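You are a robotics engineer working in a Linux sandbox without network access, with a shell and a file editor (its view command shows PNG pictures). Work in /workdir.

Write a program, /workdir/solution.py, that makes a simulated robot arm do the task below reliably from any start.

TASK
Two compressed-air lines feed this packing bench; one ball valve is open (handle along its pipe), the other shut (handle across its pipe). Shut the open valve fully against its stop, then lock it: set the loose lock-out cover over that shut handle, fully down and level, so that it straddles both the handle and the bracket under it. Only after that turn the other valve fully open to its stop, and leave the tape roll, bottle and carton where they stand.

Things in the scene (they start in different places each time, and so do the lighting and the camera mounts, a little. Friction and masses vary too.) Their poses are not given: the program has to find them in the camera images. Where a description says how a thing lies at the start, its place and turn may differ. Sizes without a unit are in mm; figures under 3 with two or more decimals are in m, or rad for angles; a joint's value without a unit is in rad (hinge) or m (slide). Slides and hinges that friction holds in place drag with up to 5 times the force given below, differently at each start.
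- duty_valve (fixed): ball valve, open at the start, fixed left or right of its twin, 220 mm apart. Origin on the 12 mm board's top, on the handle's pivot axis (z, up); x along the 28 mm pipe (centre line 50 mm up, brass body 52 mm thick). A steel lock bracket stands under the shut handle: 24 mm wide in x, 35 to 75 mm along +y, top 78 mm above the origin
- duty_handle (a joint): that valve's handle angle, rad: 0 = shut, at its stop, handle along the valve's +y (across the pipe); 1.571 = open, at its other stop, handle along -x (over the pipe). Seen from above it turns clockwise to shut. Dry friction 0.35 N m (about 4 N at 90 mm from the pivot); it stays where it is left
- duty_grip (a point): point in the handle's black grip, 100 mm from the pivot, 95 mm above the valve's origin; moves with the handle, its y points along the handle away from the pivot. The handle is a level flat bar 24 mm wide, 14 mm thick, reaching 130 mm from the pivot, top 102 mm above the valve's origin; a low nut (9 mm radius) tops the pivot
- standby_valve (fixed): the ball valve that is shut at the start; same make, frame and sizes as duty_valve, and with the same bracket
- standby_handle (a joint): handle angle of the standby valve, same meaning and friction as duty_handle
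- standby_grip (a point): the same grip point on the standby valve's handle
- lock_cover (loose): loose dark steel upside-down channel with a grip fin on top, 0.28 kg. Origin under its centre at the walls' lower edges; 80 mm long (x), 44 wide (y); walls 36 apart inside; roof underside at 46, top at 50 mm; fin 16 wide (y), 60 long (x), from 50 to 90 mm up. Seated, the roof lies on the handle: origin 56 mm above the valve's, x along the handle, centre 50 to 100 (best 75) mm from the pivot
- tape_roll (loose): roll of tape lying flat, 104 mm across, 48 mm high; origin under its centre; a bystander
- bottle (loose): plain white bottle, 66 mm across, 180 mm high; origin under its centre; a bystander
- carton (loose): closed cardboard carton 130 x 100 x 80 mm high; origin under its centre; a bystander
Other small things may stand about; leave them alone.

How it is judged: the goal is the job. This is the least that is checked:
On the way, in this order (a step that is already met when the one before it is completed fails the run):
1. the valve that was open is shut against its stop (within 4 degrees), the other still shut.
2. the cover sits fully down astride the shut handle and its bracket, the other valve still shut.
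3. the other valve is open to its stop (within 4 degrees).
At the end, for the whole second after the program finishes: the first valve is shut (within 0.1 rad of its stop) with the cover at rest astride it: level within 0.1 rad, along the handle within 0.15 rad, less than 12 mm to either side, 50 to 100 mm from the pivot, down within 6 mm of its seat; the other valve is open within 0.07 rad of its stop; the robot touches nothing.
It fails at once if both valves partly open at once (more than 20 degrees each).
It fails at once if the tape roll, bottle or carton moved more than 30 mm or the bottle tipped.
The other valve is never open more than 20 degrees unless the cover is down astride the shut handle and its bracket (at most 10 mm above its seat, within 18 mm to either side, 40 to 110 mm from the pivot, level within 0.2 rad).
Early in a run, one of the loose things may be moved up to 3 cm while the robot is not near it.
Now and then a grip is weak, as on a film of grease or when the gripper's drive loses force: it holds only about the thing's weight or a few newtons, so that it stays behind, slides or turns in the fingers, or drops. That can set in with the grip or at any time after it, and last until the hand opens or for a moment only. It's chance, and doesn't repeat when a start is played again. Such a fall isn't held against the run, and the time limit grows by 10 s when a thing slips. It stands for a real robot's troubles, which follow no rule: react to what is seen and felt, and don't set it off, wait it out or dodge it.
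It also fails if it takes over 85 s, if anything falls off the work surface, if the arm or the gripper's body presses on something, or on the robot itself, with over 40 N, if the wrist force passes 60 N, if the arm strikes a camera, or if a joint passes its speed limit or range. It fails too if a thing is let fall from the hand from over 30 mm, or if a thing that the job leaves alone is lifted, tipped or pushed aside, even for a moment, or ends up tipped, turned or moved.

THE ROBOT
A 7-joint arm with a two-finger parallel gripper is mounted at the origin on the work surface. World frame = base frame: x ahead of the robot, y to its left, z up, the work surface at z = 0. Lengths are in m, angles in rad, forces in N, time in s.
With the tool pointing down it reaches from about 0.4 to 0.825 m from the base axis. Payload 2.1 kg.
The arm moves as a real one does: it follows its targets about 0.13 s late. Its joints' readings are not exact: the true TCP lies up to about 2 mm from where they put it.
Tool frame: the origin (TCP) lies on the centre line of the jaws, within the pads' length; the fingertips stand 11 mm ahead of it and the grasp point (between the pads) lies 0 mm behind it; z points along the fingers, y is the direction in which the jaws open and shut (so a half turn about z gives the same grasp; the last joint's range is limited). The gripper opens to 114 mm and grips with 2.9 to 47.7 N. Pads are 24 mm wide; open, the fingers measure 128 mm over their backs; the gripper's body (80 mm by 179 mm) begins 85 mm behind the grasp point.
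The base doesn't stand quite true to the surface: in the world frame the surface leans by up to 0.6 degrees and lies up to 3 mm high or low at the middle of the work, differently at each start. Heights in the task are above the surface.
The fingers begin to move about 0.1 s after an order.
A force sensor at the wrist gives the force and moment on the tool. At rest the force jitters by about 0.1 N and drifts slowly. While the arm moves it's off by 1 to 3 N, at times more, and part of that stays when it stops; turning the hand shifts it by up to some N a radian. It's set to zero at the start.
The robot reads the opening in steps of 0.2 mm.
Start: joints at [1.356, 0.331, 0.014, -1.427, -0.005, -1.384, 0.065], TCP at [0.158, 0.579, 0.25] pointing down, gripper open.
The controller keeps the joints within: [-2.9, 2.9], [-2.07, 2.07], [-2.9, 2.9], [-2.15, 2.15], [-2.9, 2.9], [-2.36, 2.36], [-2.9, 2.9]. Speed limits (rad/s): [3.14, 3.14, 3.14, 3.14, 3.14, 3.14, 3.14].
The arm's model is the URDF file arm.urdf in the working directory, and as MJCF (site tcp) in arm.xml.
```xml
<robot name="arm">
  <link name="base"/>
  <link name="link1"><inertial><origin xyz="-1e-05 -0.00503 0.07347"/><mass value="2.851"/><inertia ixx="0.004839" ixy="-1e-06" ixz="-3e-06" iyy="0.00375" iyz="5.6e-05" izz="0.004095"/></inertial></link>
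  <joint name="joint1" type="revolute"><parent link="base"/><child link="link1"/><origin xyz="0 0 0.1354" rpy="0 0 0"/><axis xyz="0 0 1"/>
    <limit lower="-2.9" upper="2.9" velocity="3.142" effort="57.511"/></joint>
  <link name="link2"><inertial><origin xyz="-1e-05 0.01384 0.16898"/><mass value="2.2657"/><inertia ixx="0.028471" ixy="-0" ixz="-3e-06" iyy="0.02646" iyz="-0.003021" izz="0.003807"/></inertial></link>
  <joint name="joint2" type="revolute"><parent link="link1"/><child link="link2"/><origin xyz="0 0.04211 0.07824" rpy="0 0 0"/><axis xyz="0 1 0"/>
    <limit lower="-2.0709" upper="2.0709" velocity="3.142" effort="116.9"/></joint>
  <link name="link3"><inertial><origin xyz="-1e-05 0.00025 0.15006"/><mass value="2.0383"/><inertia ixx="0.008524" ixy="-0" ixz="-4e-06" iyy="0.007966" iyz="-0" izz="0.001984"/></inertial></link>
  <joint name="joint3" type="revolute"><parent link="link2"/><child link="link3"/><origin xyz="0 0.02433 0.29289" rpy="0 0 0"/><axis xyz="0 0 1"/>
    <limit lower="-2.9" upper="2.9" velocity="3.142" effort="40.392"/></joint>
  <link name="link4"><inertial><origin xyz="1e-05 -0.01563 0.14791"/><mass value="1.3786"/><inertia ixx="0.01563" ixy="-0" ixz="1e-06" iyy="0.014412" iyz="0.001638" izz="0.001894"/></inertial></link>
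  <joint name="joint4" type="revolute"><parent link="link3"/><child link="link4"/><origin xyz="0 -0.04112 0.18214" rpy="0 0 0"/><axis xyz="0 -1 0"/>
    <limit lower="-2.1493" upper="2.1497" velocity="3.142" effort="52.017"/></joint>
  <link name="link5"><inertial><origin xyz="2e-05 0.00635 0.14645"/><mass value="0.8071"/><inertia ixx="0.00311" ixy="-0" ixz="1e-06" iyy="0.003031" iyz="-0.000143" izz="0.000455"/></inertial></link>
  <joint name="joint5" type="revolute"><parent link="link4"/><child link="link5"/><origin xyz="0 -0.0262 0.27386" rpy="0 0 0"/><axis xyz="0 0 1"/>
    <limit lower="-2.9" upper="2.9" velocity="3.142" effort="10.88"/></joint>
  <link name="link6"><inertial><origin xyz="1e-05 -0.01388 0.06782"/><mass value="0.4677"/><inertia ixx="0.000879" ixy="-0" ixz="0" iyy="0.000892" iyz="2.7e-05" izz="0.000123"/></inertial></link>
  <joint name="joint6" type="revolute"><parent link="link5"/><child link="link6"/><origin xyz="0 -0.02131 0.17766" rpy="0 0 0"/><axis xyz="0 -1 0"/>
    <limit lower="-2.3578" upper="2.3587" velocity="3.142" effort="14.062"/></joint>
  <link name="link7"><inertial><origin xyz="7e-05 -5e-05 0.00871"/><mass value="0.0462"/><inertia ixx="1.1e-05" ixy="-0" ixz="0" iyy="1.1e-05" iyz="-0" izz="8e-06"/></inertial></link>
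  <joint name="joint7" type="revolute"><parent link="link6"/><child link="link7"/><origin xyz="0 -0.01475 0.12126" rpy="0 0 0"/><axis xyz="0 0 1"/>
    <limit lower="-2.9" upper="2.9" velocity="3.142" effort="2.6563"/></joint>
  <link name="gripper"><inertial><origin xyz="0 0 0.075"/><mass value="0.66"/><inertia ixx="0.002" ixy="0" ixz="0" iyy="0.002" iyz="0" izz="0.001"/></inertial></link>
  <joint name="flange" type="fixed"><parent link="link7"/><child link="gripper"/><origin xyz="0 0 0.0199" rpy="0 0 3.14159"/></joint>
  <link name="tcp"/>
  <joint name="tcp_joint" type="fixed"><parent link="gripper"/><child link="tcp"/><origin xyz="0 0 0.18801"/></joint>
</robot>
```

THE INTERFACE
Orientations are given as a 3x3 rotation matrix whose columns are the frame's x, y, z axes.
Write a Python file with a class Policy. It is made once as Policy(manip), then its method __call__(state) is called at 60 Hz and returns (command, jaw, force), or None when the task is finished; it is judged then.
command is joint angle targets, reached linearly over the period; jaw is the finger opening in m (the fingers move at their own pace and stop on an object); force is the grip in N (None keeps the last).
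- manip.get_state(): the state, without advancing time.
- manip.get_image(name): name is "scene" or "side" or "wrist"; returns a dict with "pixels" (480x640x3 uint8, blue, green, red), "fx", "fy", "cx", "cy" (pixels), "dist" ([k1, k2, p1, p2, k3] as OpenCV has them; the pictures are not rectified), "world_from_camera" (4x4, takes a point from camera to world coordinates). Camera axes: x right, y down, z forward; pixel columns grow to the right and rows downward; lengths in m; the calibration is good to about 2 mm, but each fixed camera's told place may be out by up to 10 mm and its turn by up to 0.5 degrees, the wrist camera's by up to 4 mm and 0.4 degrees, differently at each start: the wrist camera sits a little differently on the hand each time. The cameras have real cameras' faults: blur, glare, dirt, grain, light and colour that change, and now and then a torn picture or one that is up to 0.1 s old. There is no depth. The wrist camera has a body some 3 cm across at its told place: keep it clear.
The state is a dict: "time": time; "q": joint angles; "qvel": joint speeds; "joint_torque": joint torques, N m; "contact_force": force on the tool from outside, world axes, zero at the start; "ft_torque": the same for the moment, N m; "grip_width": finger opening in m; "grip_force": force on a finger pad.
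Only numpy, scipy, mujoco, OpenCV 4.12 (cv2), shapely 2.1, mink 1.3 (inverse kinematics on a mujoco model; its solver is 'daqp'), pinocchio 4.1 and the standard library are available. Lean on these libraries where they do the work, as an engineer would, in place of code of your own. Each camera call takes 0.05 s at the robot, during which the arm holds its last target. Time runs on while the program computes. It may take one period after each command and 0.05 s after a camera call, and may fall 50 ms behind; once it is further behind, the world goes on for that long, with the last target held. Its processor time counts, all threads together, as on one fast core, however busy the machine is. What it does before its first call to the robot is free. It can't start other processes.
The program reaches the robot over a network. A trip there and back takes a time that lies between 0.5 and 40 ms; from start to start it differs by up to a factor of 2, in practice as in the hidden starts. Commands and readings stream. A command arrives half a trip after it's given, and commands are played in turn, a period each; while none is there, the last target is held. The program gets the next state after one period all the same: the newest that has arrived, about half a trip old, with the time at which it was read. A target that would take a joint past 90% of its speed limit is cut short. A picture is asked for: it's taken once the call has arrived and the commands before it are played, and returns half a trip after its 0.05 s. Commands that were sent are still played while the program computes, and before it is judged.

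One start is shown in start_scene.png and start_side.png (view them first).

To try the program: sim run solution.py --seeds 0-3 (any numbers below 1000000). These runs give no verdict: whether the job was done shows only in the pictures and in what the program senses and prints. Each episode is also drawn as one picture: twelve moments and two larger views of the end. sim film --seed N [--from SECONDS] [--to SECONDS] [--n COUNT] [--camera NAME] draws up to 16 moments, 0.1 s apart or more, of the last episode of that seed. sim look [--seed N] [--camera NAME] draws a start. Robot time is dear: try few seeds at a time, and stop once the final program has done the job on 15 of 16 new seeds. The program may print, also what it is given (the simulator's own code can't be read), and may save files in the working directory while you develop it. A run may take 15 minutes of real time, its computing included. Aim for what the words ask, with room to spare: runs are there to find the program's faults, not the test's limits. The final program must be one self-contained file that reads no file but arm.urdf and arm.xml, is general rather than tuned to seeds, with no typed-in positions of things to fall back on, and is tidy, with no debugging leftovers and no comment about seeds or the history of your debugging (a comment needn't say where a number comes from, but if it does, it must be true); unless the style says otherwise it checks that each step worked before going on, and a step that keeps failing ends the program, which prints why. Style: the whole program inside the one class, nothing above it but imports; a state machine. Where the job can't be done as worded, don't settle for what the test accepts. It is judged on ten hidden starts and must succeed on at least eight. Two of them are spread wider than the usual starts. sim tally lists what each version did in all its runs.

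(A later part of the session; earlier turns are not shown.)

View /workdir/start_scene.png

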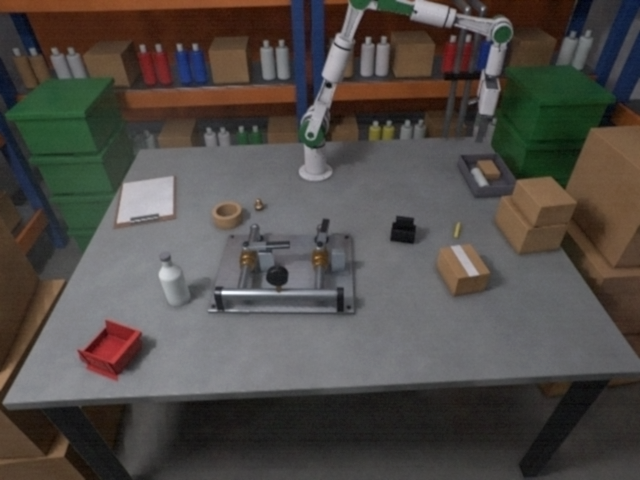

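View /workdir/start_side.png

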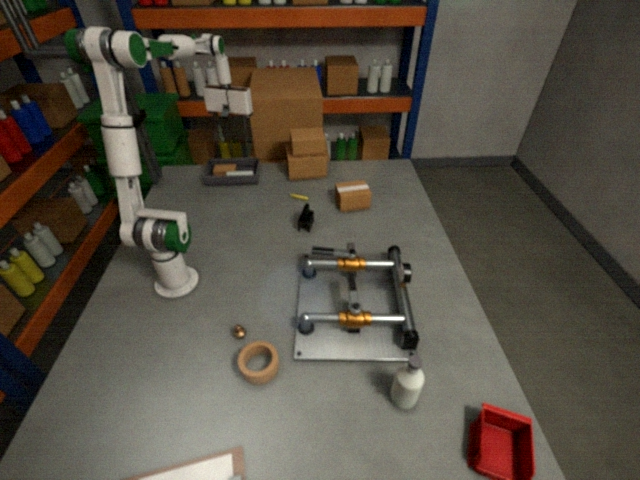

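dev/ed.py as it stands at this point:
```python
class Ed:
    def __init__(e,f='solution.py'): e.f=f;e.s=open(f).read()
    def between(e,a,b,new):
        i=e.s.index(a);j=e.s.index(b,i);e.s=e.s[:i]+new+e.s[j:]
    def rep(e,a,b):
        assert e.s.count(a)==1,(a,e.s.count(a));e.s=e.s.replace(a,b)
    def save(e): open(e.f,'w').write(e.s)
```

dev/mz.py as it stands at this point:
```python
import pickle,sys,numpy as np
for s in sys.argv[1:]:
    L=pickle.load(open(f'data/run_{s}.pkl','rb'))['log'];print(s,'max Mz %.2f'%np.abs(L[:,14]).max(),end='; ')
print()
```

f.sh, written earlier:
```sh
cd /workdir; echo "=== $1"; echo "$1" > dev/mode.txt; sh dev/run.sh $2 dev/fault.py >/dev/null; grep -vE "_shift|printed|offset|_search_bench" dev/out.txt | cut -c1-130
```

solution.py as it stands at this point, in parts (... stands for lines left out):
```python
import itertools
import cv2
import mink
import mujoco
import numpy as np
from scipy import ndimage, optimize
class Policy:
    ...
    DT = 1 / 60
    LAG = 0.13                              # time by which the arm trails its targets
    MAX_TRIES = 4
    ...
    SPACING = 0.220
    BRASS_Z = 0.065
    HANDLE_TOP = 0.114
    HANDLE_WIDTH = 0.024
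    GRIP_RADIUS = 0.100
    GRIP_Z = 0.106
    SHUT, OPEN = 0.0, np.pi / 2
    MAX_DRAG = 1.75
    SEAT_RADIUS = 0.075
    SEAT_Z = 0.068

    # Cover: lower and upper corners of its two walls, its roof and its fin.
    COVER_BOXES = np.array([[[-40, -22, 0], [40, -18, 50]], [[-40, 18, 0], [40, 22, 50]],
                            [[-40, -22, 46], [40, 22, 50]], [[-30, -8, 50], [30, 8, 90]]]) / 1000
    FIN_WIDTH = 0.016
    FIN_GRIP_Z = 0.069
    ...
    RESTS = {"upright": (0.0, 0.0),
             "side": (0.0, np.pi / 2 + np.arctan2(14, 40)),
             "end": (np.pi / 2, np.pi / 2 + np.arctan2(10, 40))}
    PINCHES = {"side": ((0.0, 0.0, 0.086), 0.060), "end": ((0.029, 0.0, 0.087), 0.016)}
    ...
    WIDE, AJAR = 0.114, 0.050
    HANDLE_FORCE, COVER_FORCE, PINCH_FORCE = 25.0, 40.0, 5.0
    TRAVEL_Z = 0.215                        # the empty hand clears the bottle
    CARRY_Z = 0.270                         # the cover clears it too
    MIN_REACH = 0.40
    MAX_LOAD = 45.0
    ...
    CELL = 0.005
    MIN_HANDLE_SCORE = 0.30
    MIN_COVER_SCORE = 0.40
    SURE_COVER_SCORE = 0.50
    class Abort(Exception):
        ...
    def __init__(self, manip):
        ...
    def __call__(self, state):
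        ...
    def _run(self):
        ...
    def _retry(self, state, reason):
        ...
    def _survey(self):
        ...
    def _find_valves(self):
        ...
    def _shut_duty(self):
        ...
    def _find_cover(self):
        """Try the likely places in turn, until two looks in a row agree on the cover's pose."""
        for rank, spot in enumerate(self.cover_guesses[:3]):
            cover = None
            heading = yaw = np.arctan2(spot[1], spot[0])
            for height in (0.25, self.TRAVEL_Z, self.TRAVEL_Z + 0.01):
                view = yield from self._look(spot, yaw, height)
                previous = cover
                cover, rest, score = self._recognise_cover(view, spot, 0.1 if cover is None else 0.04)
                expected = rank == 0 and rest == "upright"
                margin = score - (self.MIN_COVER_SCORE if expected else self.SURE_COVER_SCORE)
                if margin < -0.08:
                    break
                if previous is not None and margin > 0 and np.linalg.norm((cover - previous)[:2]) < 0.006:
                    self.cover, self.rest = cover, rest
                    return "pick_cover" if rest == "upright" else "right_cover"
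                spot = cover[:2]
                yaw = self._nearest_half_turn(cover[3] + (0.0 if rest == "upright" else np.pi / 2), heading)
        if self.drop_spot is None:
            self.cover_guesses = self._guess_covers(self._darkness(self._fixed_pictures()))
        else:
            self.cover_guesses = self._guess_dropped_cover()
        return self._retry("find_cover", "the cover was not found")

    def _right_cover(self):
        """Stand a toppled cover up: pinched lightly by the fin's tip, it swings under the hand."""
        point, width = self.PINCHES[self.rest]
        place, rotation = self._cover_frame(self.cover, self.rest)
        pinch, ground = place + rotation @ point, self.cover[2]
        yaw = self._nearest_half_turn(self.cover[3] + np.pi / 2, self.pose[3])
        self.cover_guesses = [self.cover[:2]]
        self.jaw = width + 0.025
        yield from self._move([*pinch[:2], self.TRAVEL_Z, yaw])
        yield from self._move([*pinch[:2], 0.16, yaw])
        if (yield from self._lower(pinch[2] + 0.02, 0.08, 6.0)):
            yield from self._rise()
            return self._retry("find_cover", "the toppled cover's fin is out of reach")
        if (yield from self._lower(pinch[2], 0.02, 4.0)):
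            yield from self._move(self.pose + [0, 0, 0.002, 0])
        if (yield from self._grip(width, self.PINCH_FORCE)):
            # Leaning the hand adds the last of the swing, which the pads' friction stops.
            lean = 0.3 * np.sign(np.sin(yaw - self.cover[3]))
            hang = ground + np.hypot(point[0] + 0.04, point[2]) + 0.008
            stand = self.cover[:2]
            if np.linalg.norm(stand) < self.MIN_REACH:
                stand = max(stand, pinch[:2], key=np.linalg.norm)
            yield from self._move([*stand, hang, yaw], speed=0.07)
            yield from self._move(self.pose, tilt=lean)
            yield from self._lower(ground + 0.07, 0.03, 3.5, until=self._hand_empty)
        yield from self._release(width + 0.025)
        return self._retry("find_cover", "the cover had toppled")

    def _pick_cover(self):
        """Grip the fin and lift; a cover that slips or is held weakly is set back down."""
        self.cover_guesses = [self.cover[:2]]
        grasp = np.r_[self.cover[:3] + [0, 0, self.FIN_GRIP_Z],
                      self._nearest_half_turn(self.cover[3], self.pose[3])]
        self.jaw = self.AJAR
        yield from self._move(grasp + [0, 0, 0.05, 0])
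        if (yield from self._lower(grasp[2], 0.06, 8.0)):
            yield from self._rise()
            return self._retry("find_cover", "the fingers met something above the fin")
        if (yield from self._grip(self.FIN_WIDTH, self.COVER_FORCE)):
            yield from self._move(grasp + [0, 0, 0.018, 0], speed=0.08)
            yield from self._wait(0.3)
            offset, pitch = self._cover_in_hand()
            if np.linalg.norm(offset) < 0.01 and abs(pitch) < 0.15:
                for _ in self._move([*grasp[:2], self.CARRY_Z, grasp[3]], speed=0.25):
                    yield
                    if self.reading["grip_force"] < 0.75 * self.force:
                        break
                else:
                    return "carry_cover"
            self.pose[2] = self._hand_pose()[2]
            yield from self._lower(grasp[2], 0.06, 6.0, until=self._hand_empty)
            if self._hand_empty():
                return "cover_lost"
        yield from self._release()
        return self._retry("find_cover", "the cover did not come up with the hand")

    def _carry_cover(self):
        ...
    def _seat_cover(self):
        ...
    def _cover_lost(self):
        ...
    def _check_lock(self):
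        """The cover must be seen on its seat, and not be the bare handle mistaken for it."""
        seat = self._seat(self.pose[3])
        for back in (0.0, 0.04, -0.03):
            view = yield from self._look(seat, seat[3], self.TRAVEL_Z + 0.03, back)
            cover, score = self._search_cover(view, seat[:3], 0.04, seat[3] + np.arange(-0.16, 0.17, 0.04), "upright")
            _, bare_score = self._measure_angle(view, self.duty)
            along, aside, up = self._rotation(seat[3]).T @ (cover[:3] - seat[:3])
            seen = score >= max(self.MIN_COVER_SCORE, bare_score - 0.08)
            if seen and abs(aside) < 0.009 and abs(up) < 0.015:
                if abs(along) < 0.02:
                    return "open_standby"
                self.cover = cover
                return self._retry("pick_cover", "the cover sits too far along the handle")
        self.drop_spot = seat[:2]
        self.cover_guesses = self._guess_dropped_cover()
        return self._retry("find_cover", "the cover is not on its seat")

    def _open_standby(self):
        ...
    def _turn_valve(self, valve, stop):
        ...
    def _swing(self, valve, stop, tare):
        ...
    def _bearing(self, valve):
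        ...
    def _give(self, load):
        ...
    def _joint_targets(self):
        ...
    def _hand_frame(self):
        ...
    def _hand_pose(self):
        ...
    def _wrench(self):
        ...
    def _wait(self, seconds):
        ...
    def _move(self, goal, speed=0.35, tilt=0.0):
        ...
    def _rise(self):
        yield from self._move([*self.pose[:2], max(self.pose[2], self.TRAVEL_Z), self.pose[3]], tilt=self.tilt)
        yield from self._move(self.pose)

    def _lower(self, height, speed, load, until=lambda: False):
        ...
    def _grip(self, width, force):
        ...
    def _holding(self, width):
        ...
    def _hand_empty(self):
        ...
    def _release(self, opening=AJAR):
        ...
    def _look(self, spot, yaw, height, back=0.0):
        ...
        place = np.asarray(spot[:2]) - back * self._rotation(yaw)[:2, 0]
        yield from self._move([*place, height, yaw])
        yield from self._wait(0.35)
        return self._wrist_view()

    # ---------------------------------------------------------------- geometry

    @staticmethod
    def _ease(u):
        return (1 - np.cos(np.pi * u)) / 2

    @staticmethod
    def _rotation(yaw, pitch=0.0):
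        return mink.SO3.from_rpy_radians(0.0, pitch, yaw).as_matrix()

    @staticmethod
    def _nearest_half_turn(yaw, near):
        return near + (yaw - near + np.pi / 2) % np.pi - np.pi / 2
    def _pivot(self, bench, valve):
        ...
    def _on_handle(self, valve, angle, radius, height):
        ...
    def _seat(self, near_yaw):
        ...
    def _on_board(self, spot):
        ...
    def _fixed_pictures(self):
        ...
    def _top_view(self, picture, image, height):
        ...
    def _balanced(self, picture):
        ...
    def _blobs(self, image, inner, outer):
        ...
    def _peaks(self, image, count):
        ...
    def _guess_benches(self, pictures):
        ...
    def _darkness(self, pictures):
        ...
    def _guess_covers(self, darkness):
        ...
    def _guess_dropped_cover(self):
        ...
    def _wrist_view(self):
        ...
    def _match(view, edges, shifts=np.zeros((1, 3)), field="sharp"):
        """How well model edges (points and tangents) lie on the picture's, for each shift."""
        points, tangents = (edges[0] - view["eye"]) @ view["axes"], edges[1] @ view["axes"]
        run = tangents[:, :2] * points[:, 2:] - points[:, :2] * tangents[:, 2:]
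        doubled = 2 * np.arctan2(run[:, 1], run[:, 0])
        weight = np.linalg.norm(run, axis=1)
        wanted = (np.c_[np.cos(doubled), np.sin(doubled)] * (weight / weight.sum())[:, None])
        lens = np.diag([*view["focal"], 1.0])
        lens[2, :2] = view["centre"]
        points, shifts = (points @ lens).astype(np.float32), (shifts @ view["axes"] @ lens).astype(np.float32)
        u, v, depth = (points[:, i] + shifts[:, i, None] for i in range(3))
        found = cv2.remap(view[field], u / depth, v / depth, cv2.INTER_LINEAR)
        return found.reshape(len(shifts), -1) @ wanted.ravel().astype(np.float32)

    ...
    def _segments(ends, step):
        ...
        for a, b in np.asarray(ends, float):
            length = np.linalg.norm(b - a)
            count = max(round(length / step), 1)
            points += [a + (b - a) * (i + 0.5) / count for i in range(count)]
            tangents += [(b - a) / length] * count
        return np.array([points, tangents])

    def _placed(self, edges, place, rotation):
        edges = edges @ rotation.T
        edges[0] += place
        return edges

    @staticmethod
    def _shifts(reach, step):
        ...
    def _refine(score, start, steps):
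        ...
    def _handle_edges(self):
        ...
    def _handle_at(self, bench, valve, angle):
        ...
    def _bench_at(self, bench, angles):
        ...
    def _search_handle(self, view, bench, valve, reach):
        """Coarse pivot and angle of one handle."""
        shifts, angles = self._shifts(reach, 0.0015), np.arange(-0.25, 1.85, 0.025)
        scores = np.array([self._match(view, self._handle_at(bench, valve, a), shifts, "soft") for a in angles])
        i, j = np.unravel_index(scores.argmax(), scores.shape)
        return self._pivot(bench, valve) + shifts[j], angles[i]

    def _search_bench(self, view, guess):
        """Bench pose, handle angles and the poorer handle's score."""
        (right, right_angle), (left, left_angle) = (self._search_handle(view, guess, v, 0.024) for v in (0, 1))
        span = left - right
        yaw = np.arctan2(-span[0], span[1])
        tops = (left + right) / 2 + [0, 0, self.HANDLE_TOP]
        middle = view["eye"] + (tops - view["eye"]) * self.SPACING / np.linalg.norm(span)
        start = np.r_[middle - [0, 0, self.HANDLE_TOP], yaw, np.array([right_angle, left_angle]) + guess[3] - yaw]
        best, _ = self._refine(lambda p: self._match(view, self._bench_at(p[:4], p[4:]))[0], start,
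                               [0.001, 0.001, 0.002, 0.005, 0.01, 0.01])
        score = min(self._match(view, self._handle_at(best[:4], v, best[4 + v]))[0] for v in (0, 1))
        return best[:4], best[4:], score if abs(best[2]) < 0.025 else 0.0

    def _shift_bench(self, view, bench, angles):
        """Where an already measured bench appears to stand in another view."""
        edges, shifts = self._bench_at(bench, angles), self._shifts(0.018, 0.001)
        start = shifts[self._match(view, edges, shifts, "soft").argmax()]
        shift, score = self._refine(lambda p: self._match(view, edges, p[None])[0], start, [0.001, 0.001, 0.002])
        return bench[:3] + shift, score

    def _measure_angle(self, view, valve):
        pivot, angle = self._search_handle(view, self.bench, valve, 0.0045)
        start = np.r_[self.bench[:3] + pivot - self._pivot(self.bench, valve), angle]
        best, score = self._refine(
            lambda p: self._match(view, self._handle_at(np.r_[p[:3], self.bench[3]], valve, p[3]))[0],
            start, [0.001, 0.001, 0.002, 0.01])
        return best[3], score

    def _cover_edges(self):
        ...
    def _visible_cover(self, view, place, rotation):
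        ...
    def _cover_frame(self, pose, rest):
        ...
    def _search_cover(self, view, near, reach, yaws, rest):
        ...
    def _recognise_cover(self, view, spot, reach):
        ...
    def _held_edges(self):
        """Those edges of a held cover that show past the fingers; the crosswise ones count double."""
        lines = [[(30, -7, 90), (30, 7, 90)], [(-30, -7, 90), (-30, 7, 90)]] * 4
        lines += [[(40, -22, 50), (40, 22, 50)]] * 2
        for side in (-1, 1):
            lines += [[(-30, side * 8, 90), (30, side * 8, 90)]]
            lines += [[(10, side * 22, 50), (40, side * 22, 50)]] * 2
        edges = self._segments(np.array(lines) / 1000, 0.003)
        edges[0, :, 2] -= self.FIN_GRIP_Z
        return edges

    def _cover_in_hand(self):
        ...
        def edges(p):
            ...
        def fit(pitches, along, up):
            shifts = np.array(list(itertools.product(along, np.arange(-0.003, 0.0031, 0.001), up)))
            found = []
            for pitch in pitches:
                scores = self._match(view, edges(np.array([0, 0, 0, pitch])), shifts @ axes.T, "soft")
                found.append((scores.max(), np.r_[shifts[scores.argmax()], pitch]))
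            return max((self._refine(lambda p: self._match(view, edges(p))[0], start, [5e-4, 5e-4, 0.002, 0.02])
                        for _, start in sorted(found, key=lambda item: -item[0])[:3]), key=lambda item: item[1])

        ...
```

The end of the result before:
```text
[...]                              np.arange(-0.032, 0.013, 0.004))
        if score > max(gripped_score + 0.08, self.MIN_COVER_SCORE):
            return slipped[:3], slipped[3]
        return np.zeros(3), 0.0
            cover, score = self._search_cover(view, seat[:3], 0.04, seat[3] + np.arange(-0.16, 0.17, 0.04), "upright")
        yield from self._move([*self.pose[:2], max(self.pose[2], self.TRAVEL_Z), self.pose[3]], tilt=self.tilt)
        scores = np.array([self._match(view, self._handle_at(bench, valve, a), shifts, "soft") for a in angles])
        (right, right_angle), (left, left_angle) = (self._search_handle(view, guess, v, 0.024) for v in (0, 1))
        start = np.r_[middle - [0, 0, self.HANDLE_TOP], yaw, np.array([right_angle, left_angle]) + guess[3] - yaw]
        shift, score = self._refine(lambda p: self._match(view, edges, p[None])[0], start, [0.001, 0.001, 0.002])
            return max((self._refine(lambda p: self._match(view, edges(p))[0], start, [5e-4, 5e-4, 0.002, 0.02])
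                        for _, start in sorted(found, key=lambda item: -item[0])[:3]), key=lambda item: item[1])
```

```bash
cd /workdir; python3 - <<'E'
import sys,re;sys.path.insert(0,'dev')
from ed import Ed
e=Ed()
e.rep('''                if margin < -0.08:
                    break
''','''                if margin < -0.08:
                    if rank > 0:
                        break
                    cover, yaw = None, heading + (1.2 if yaw <= heading else -1.2)
                    continue
''')
e.rep('''until two looks in a row agree on the cover's pose."""''','''until two looks in a row agree on the cover's pose.

        The likeliest place is looked at from other sides before it is given up, in case of glare.
        """''')
e.rep('''        for back in (0.0, 0.04, -0.03):''','''        yaws = seat[3] + np.arange(-0.16, 0.17, 0.04)
        for back in (0.0, 0.04, -0.03):''')
e.rep('0.04, seat[3] + np.arange(-0.16, 0.17, 0.04), "upright")','0.04, yaws, "upright")')
e.rep('''        yield from self._move([*self.pose[:2], max(self.pose[2], self.TRAVEL_Z), self.pose[3]], tilt=self.tilt)
        yield from self._move(self.pose)''','''        """Go straight up to travel height, then point the hand down."""
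        above = [*self.pose[:2], max(self.pose[2], self.TRAVEL_Z), self.pose[3]]
        yield from self._move(above, tilt=self.tilt)
        yield from self._move(above)''')
e.rep('''np.array([self._match(view, self._handle_at(bench, valve, a), shifts, "soft") for a in angles])''','''np.array([self._match(view, self._handle_at(bench, valve, angle), shifts, "soft")
                           for angle in angles])''')
e.rep('''        (right, right_angle), (left, left_angle) = (self._search_handle(view, guess, v, 0.024) for v in (0, 1))
''','''        (right, left), angles = zip(*(self._search_handle(view, guess, valve, 0.024) for valve in (0, 1)))
''')
e.rep("np.array([right_angle, left_angle])","np.array(angles)")
e.rep('''edges, p[None])[0], start, [0.001''','''edges, p[None])[0], start,
                                    [0.001''')
e.rep('''            return max((self._refine(lambda p: self._match(view, edges(p))[0], start, [5e-4, 5e-4, 0.002, 0.02])
                        for _, start in sorted(found, key=lambda item: -item[0])[:3]), key=lambda item: item[1])
''','''            fits = [self._refine(lambda p: self._match(view, edges(p))[0], start, [5e-4, 5e-4, 0.002, 0.02])
                    for _, start in sorted(found, key=lambda item: -item[0])[:3]]
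            return max(fits, key=lambda item: item[1])
''')
e.rep("the crosswise ones count double","repeats add weight")
e.rep("    def _placed(self, edges,","    @staticmethod\n    def _placed(edges,")
e.rep("wanted = (np.c_[np.cos(doubled), np.sin(doubled)] * (weight / weight.sum())[:, None])","wanted = np.c_[np.cos(doubled), np.sin(doubled)] * (weight / weight.sum())[:, None]")
e.rep("    def _measure_angle(self, view, valve):\n",'    def _measure_angle(self, view, valve):\n        """Angle and score of one handle on the measured bench."""\n')
e.rep("    MAX_DRAG = 1.75\n","    MAX_DRAG = 1.75                         # N m, the stiffest handle\n")
e.rep("        self.cover_guesses = [self.cover[:2]]\n        grasp","        self.cover_guesses = [self.cover[:2]]\n        grasp")
e.save()
E
sed -n 305,470p solution.py
sh dev/f.sh "weak 0.9" 50-51; sh dev/f.sh "weak 2.2" 52;  sh dev/f.sh "behind 0" 53;  grep -E "_search_bench|_shift|offset" dev/all.txt | tail -12; python3 dev/mz.py 50 51 52 53
```

```text
        for back in (0.0, 0.04, -0.03):
            view = yield from self._look(seat, seat[3], self.TRAVEL_Z + 0.03, back)
            cover, score = self._search_cover(view, seat[:3], 0.04, yaws, "upright")
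            _, bare_score = self._measure_angle(view, self.duty)
            along, aside, up = self._rotation(seat[3]).T @ (cover[:3] - seat[:3])
            seen = score >= max(self.MIN_COVER_SCORE, bare_score - 0.08)
            if seen and abs(aside) < 0.009 and abs(up) < 0.015:
                if abs(along) < 0.02:
                    return "open_standby"
                self.cover = cover
                return self._retry("pick_cover", "the cover sits too far along the handle")
        self.drop_spot = seat[:2]
        self.cover_guesses = self._guess_dropped_cover()
        return self._retry("find_cover", "the cover is not on its seat")

    def _open_standby(self):
        if not (yield from self._turn_valve(self.standby, self.OPEN)):
            return self._retry("open_standby", "the second valve is not at its open stop")
        return "done"

    # ---------------------------------------------------------------- turning a valve

    def _turn_valve(self, valve, stop):
        """Grip the handle, turn it to a stop and let go; true if pressed and seen to be there."""
        grasp = self._on_handle(valve, self.angles[valve], self.GRIP_RADIUS, self.GRIP_Z)
        self.jaw = self.AJAR
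        yield from self._move([*grasp[:2], self.TRAVEL_Z, grasp[3]])
        yield from self._move(grasp + [0, 0, 0.04, 0])
        pressed = False
        if not (yield from self._lower(grasp[2], 0.06, 8.0)):
            yield from self._wait(0.2)
            tare = self._wrench()
            if (yield from self._grip(self.HANDLE_WIDTH, self.HANDLE_FORCE)):
                pressed = yield from self._swing(valve, stop, tare)
                # Take the load off the arm, so that it does not spring when it lets go.
                yield from self._move(self._hand_pose(), speed=0.15)
                yield from self._wait(0.15)
        yield from self._release()
        pivot = self._pivot(self.bench, valve)
        for back in (0.04, 0.01, 0.07):
            view = yield from self._look(pivot, self.pose[3], self.TRAVEL_Z + 0.02, back)
            angle, score = self._measure_angle(view, valve)
            if score >= self.MIN_HANDLE_SCORE:
                self.angles[valve] = angle
                short = angle if stop == self.SHUT else stop - angle
                return pressed and short < 0.03
        raise self.Abort("the handle cannot be seen")

    def _swing(self, valve, stop, tare):
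        """Follow the handle's arc and creep on until the torque rises; false if the grip fails.

        The hand turns only as far as it has really gone round, and yields to twist, so that the
        handle is pushed rather than wrung by the last joint, which would snap if the grip gave.
        """
        sense = 1.0 if stop == self.OPEN else -1.0
        angle, rate = self.angles[valve], 0.0
        radius, height = self.GRIP_RADIUS, self.GRIP_Z
        bearing = self._bearing(valve)
        twist = angle - bearing
        drag = []
        while abs(angle - bearing) < 0.5:
            bearing = self._bearing(valve)
            left = sense * (stop - bearing)
            rate = min(rate + 0.5 * self.DT, np.clip(1.8 * left, 0.12, 0.65))
            angle += sense * rate * self.DT
            self.pose = self._on_handle(valve, angle, radius, height)
            self.pose[3] += bearing + sense * rate * self.LAG + twist - angle
            yield
            wrench = self._wrench() - tare
            inward, across, up = self._rotation(self.pose[3]).T @ wrench[:3]
            if not self._holding(self.HANDLE_WIDTH) or np.linalg.norm(wrench[:3]) > self.MAX_LOAD:
                return False
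            radius -= self._give(inward)
            height += self._give(up) / 2
            twist += 0.15 * self.DT * wrench[5]
            torque = sense * (across * radius - wrench[5])
            if left > 0.05:
                drag.append(torque)
            limit = np.median(drag[-60:]) if len(drag) > 120 and left < 0.05 else self.MAX_DRAG + 0.3
            if torque > limit + 0.7:
                return True
            if left < -0.1:
                break
        return False

    def _bearing(self, valve):
        """The handle angle at which the TCP stands."""
        x, y, _ = self._rotation(self.bench[3]).T @ (self._hand_pose()[:3] - self._pivot(self.bench, valve))
        return np.arctan2(-x, y)

    def _give(self, load):
        """Distance to give way to a load in one period; the sensor's error is let pass."""
        return 8e-4 * self.DT * (load - np.clip(load, -2.0, 2.0))

    # ---------------------------------------------------------------- arm and gripper

    def _joint_targets(self):
        x, y, z, yaw = self.pose
        down = mink.SO3.from_rpy_radians(np.pi, self.tilt, yaw)
        self.tcp_task.set_target(mink.SE3.from_rotation_and_translation(down, np.array([x, y, z])))
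        rates = mink.solve_ik(self.target, [self.tcp_task, self.elbow_task], self.DT, "daqp", 1e-6,
                             limits=self.limits)
        self.target.integrate_inplace(rates, self.DT)
        return self.target.q

    def _hand_frame(self):
        self.measured.update(self.reading["q"])
        return self.measured.get_transform_frame_to_world("tcp", "site").as_matrix()

    def _hand_pose(self):
        frame = self._hand_frame()
        return np.r_[frame[:3, 3], np.arctan2(frame[1, 0], frame[0, 0])]

    def _wrench(self):
        return np.r_[self.reading["contact_force"], self.reading["ft_torque"]]

    def _wait(self, seconds):
        for _ in range(round(seconds / self.DT)):
            yield

    def _move(self, goal, speed=0.35, tilt=0.0):
        """Move smoothly in a straight line at the given mean speed."""
        start = np.r_[self.pose, self.tilt]
        change = np.r_[goal, tilt] - start
        if np.abs(change).max() < 1e-4:
            return
        distance = np.linalg.norm(change[:3])
        seconds = 0.25 + max(distance / speed, 1.5 * np.sqrt(distance),
                             abs(change[3]) / 1.2, abs(change[4]) / 0.7)
        for share in self._ease(np.linspace(0, 1, int(seconds / self.DT))):
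            point = start + share * change
            self.pose, self.tilt = point[:4], point[4]
            yield

    def _rise(self):
        """Go straight up to travel height, then point the hand down."""
        above = [*self.pose[:2], max(self.pose[2], self.TRAVEL_Z), self.pose[3]]
        yield from self._move(above, tilt=self.tilt)
        yield from self._move(above)

    def _lower(self, height, speed, load, until=lambda: False):
        """Go straight down to a height; true if an upward load stopped the hand on the way."""
        yield from self._wait(0.15)
        tare = self._wrench()[2]
        while self.pose[2] > height and not until():
            self.pose[2] = max(height, self.pose[2] - speed * self.DT)
            yield
            if self._wrench()[2] - tare > load:
                self.pose[2] = self._hand_pose()[2]
                return True
        return False

    def _grip(self, width, force):
        """Close the fingers until they rest; true if they hold a thing of the given width."""
        self.jaw, self.force = 0.0, force
        widths = []
        while len(widths) < 90 and (len(widths) < 20 or widths[-8] - widths[-1] > 3e-4):
            yield
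            widths.append(self.reading["grip_width"])
        return self._holding(width)

    def _holding(self, width):
        return abs(self.reading["grip_width"] - width) < 0.004

    def _hand_empty(self):
        return self.reading["grip_width"] < self.FIN_WIDTH / 2
=== weak 0.9
seed 50: ran (49.22 s, 1.81 s of it while the program computed)
  peaks (forces smoothed over 0.04 s; joint_speed as a share of its limit): {'wrist_N': 19.07, 'joint_speed': 0.5}
    9.0 _swing False [ 0.448   0.121   0.1028 -0.1663] w 0.0291 [-2.9 -5.7  3.7] [ 0.5313  0.2006  0.1012 -1.4235]
    11.7 _measure_angle 1.276 0.6005 
    11.7 s: the open valve is not at its shut stop; going to shut_duty
    18.3 _swing True [ 0.5319  0.2019  0.1025 -1.421 ] w 0.0240 [-13.   -5.8   4.9] [ 0.5313  0.2006  0.1012 -1.4235]
    21.1 _measure_angle -0.0068 0.641 
    23.4 _recognise_cover [ 0.3786  0.2756 -0.005   3.1607] upright 0.5078 
    25.4 _recognise_cover [ 0.3773  0.2759 -0.0063  0.0214] upright 0.5909 
    35.9 _lower True [ 0.5355  0.1757  0.1292 -1.4238] w 0.0158 [-0.3  0.   4.5] 
    38.2 _measure_angle 0.0035 0.4401 
    45.1 _swing True [ 0.4803 -0.128   0.1032  0.156 ] w 0.0239 [2.7 9.7 2.6] [ 0.4794 -0.1307  0.1012  0.1473]
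    47.9 _measure_angle 1.5783 0.6517 
    Done: first valve shut and locked, second valve open.
seed 51: ran (52.31 s, 1.89 s of it while the program computed)
  peaks (forces smoothed over 0.04 s; joint_speed as a share of its limit): {'wrist_N': 15.76, 'joint_speed': 0.61}
    9.2 _swing False [ 0.5293 -0.0743  0.1013 -0.1784] w 0.0292 [ 0.2 -5.8  2.3] [ 0.6342  0.0019  0.0994 -1.6472]
    11.9 _measure_angle 1.4694 0.5965 
    11.9 s: the open valve is not at its shut stop; going to shut_duty
    18.6 _swing True [ 0.6334  0.003   0.101  -1.6469] w 0.0240 [-10.5  -0.9   4.5] [ 0.6342  0.0019  0.0994 -1.6472]
    21.4 _measure_angle -0.0034 0.5415 
    23.9 _recognise_cover [ 0.4634  0.2565 -0.0056  1.2678] upright 0.5904 
    25.9 _recognise_cover [ 0.4633  0.257  -0.0062  1.2729] upright 0.4938 
    36.2 _lower True [ 0.6323 -0.023   0.1331  1.4941] w 0.0158 [-0.5  0.7  4.3] 
    38.6 _measure_angle 0.0018 0.3325 
    48.2 _swing True [ 0.5463  0.1322  0.1013 -0.0715] w 0.0240 [ 2.  12.4  2. ] [ 0.5436  0.1292  0.0994 -0.0764]
    50.9 _measure_angle 1.5761 0.5558 
    Done: first valve shut and locked, second valve open.
seed 50 drawn, picture: /workdir/pics/film_70_50.png
seed 51 drawn, picture: /workdir/pics/film_70_51.png
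2 run
=== weak 2.2
seed 52: ran (52.72 s, 1.85 s of it while the program computed)
  peaks (forces smoothed over 0.04 s; joint_speed as a share of its limit): {'wrist_N': 30.26, 'joint_speed': 0.61}
    10.5 _swing False [ 0.6268  0.1597  0.0999 -1.2142] w 0.0320 [-4.8 -1.5  0.2] [ 0.6707  0.1633  0.0983 -1.7075]
    13.3 _measure_angle 0.4963 0.6318 
    13.3 s: the open valve is not at its shut stop; going to shut_duty
    19.7 _swing True [ 0.6718  0.1628  0.0993 -1.7091] w 0.0242 [-27.6   2.5   9.2] [ 0.6707  0.1633  0.0983 -1.7075]
    22.5 _measure_angle -0.0071 0.6583 
    24.5 _recognise_cover [ 0.4634 -0.3353 -0.0058 -0.0719] upright 0.6672 
    26.4 _recognise_cover [ 0.464  -0.3344 -0.0074 -0.0661] upright 0.5643 
    37.5 _lower True [0.6679 0.1385 0.1301 1.4341] w 0.0158 [-1.3  0.   3.6] 
    39.9 _measure_angle -0.0071 0.3698 
    48.6 _swing True [ 0.5277 -0.1373  0.1003 -0.1285] w 0.0240 [ 2.3 13.2  2. ] [ 0.528  -0.1401  0.0983 -0.1367]
    51.4 _measure_angle 1.5749 0.6237 
    Done: first valve shut and locked, second valve open.
seed 52 drawn, picture: /workdir/pics/film_71_52.png
1 run
=== behind 0
seed 53: ran (53.18 s, 3.38 s of it while the program computed)
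  peaks (forces smoothed over 0.04 s; joint_speed as a share of its limit): {'wrist_N': 19.28, 'joint_speed': 0.63}
    11.7 _swing True [ 0.566   0.0269  0.1032 -1.4349] w 0.0240 [-12.3  -2.1   2.4] [ 0.5662  0.0259  0.1024 -1.4269]
    14.5 _measure_angle -0.0192 0.5529 
    17.1 _recognise_cover [ 0.3494  0.4091 -0.009   0.453 ] upright 0.5302 
    19.1 _recognise_cover [ 0.3494  0.4101 -0.0053  0.4542] upright 0.5499 
    23.0 _lower True [0.3495 0.4104 0.0814 0.4529] w 0.0158 [-2.2 -1.6  8.9] 
    24.2 s: the cover did not come up with the hand; going to find_cover
    25.2 _recognise_cover [0.3533 0.4115 0.0013 0.4534] upright 0.6166 
    26.9 _recognise_cover [ 0.3526  0.4107 -0.0018  0.4538] upright 0.5908 
    37.8 _lower True [0.5701 0.0011 0.1349 1.7148] w 0.0158 [-1.2 -0.1  2.4] 
    40.1 _measure_angle -0.0057 0.3738 
    49.1 _swing True [0.4538 0.1345 0.1053 0.1418] w 0.0240 [-0.7 12.8  5. ] [0.4501 0.1304 0.1024 0.1439]
    51.8 _measure_angle 1.5719 0.6633 
    Done: first valve shut and locked, second valve open.
seed 53 drawn, picture: /workdir/pics/film_72_53.png
1 run
    4.8 _search_bench [ 0.5626 -0.0075 -0.0047  0.1473] [0.0116 1.321 ] 0.5665 
    4.8 _shift_bench [ 0.5625 -0.0068 -0.0034] 0.5373 
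    offset [-0.0004 -0.0004  0.    ] data/r_88362cee4988.pkl
    4.9 _search_bench [ 0.6381  0.0143 -0.0068 -0.0764] [1.5042 0.0351] 0.4709 
    4.9 _shift_bench [ 0.6326  0.0151 -0.0062] 0.4543 
    offset [-0.0029  0.0027  0.    ] data/r_4cd95e259896.pkl
    5.1 _search_bench [ 0.6393 -0.0428 -0.0089 -0.1367] [0.0883 1.3098] 0.5675 
    5.1 _shift_bench [ 0.6401 -0.0476 -0.0074] 0.5092 
    offset [0.0031 0.0014 0.    ] data/r_ed7d6b37309d.pkl
    4.7 _search_bench [ 0.5665  0.0375 -0.0025  0.1439] [ 1.4672 -0.0058] 0.4641 
    4.7 _shift_bench [ 0.5631  0.0376 -0.002 ] 0.4046 
    offset [-0.002   0.0014  0.    ] data/r_a1d5306b5b80.pkl
50 max Mz 0.79; 51 max Mz 0.78; 52 max Mz 0.73; 53 max Mz 0.69;
```

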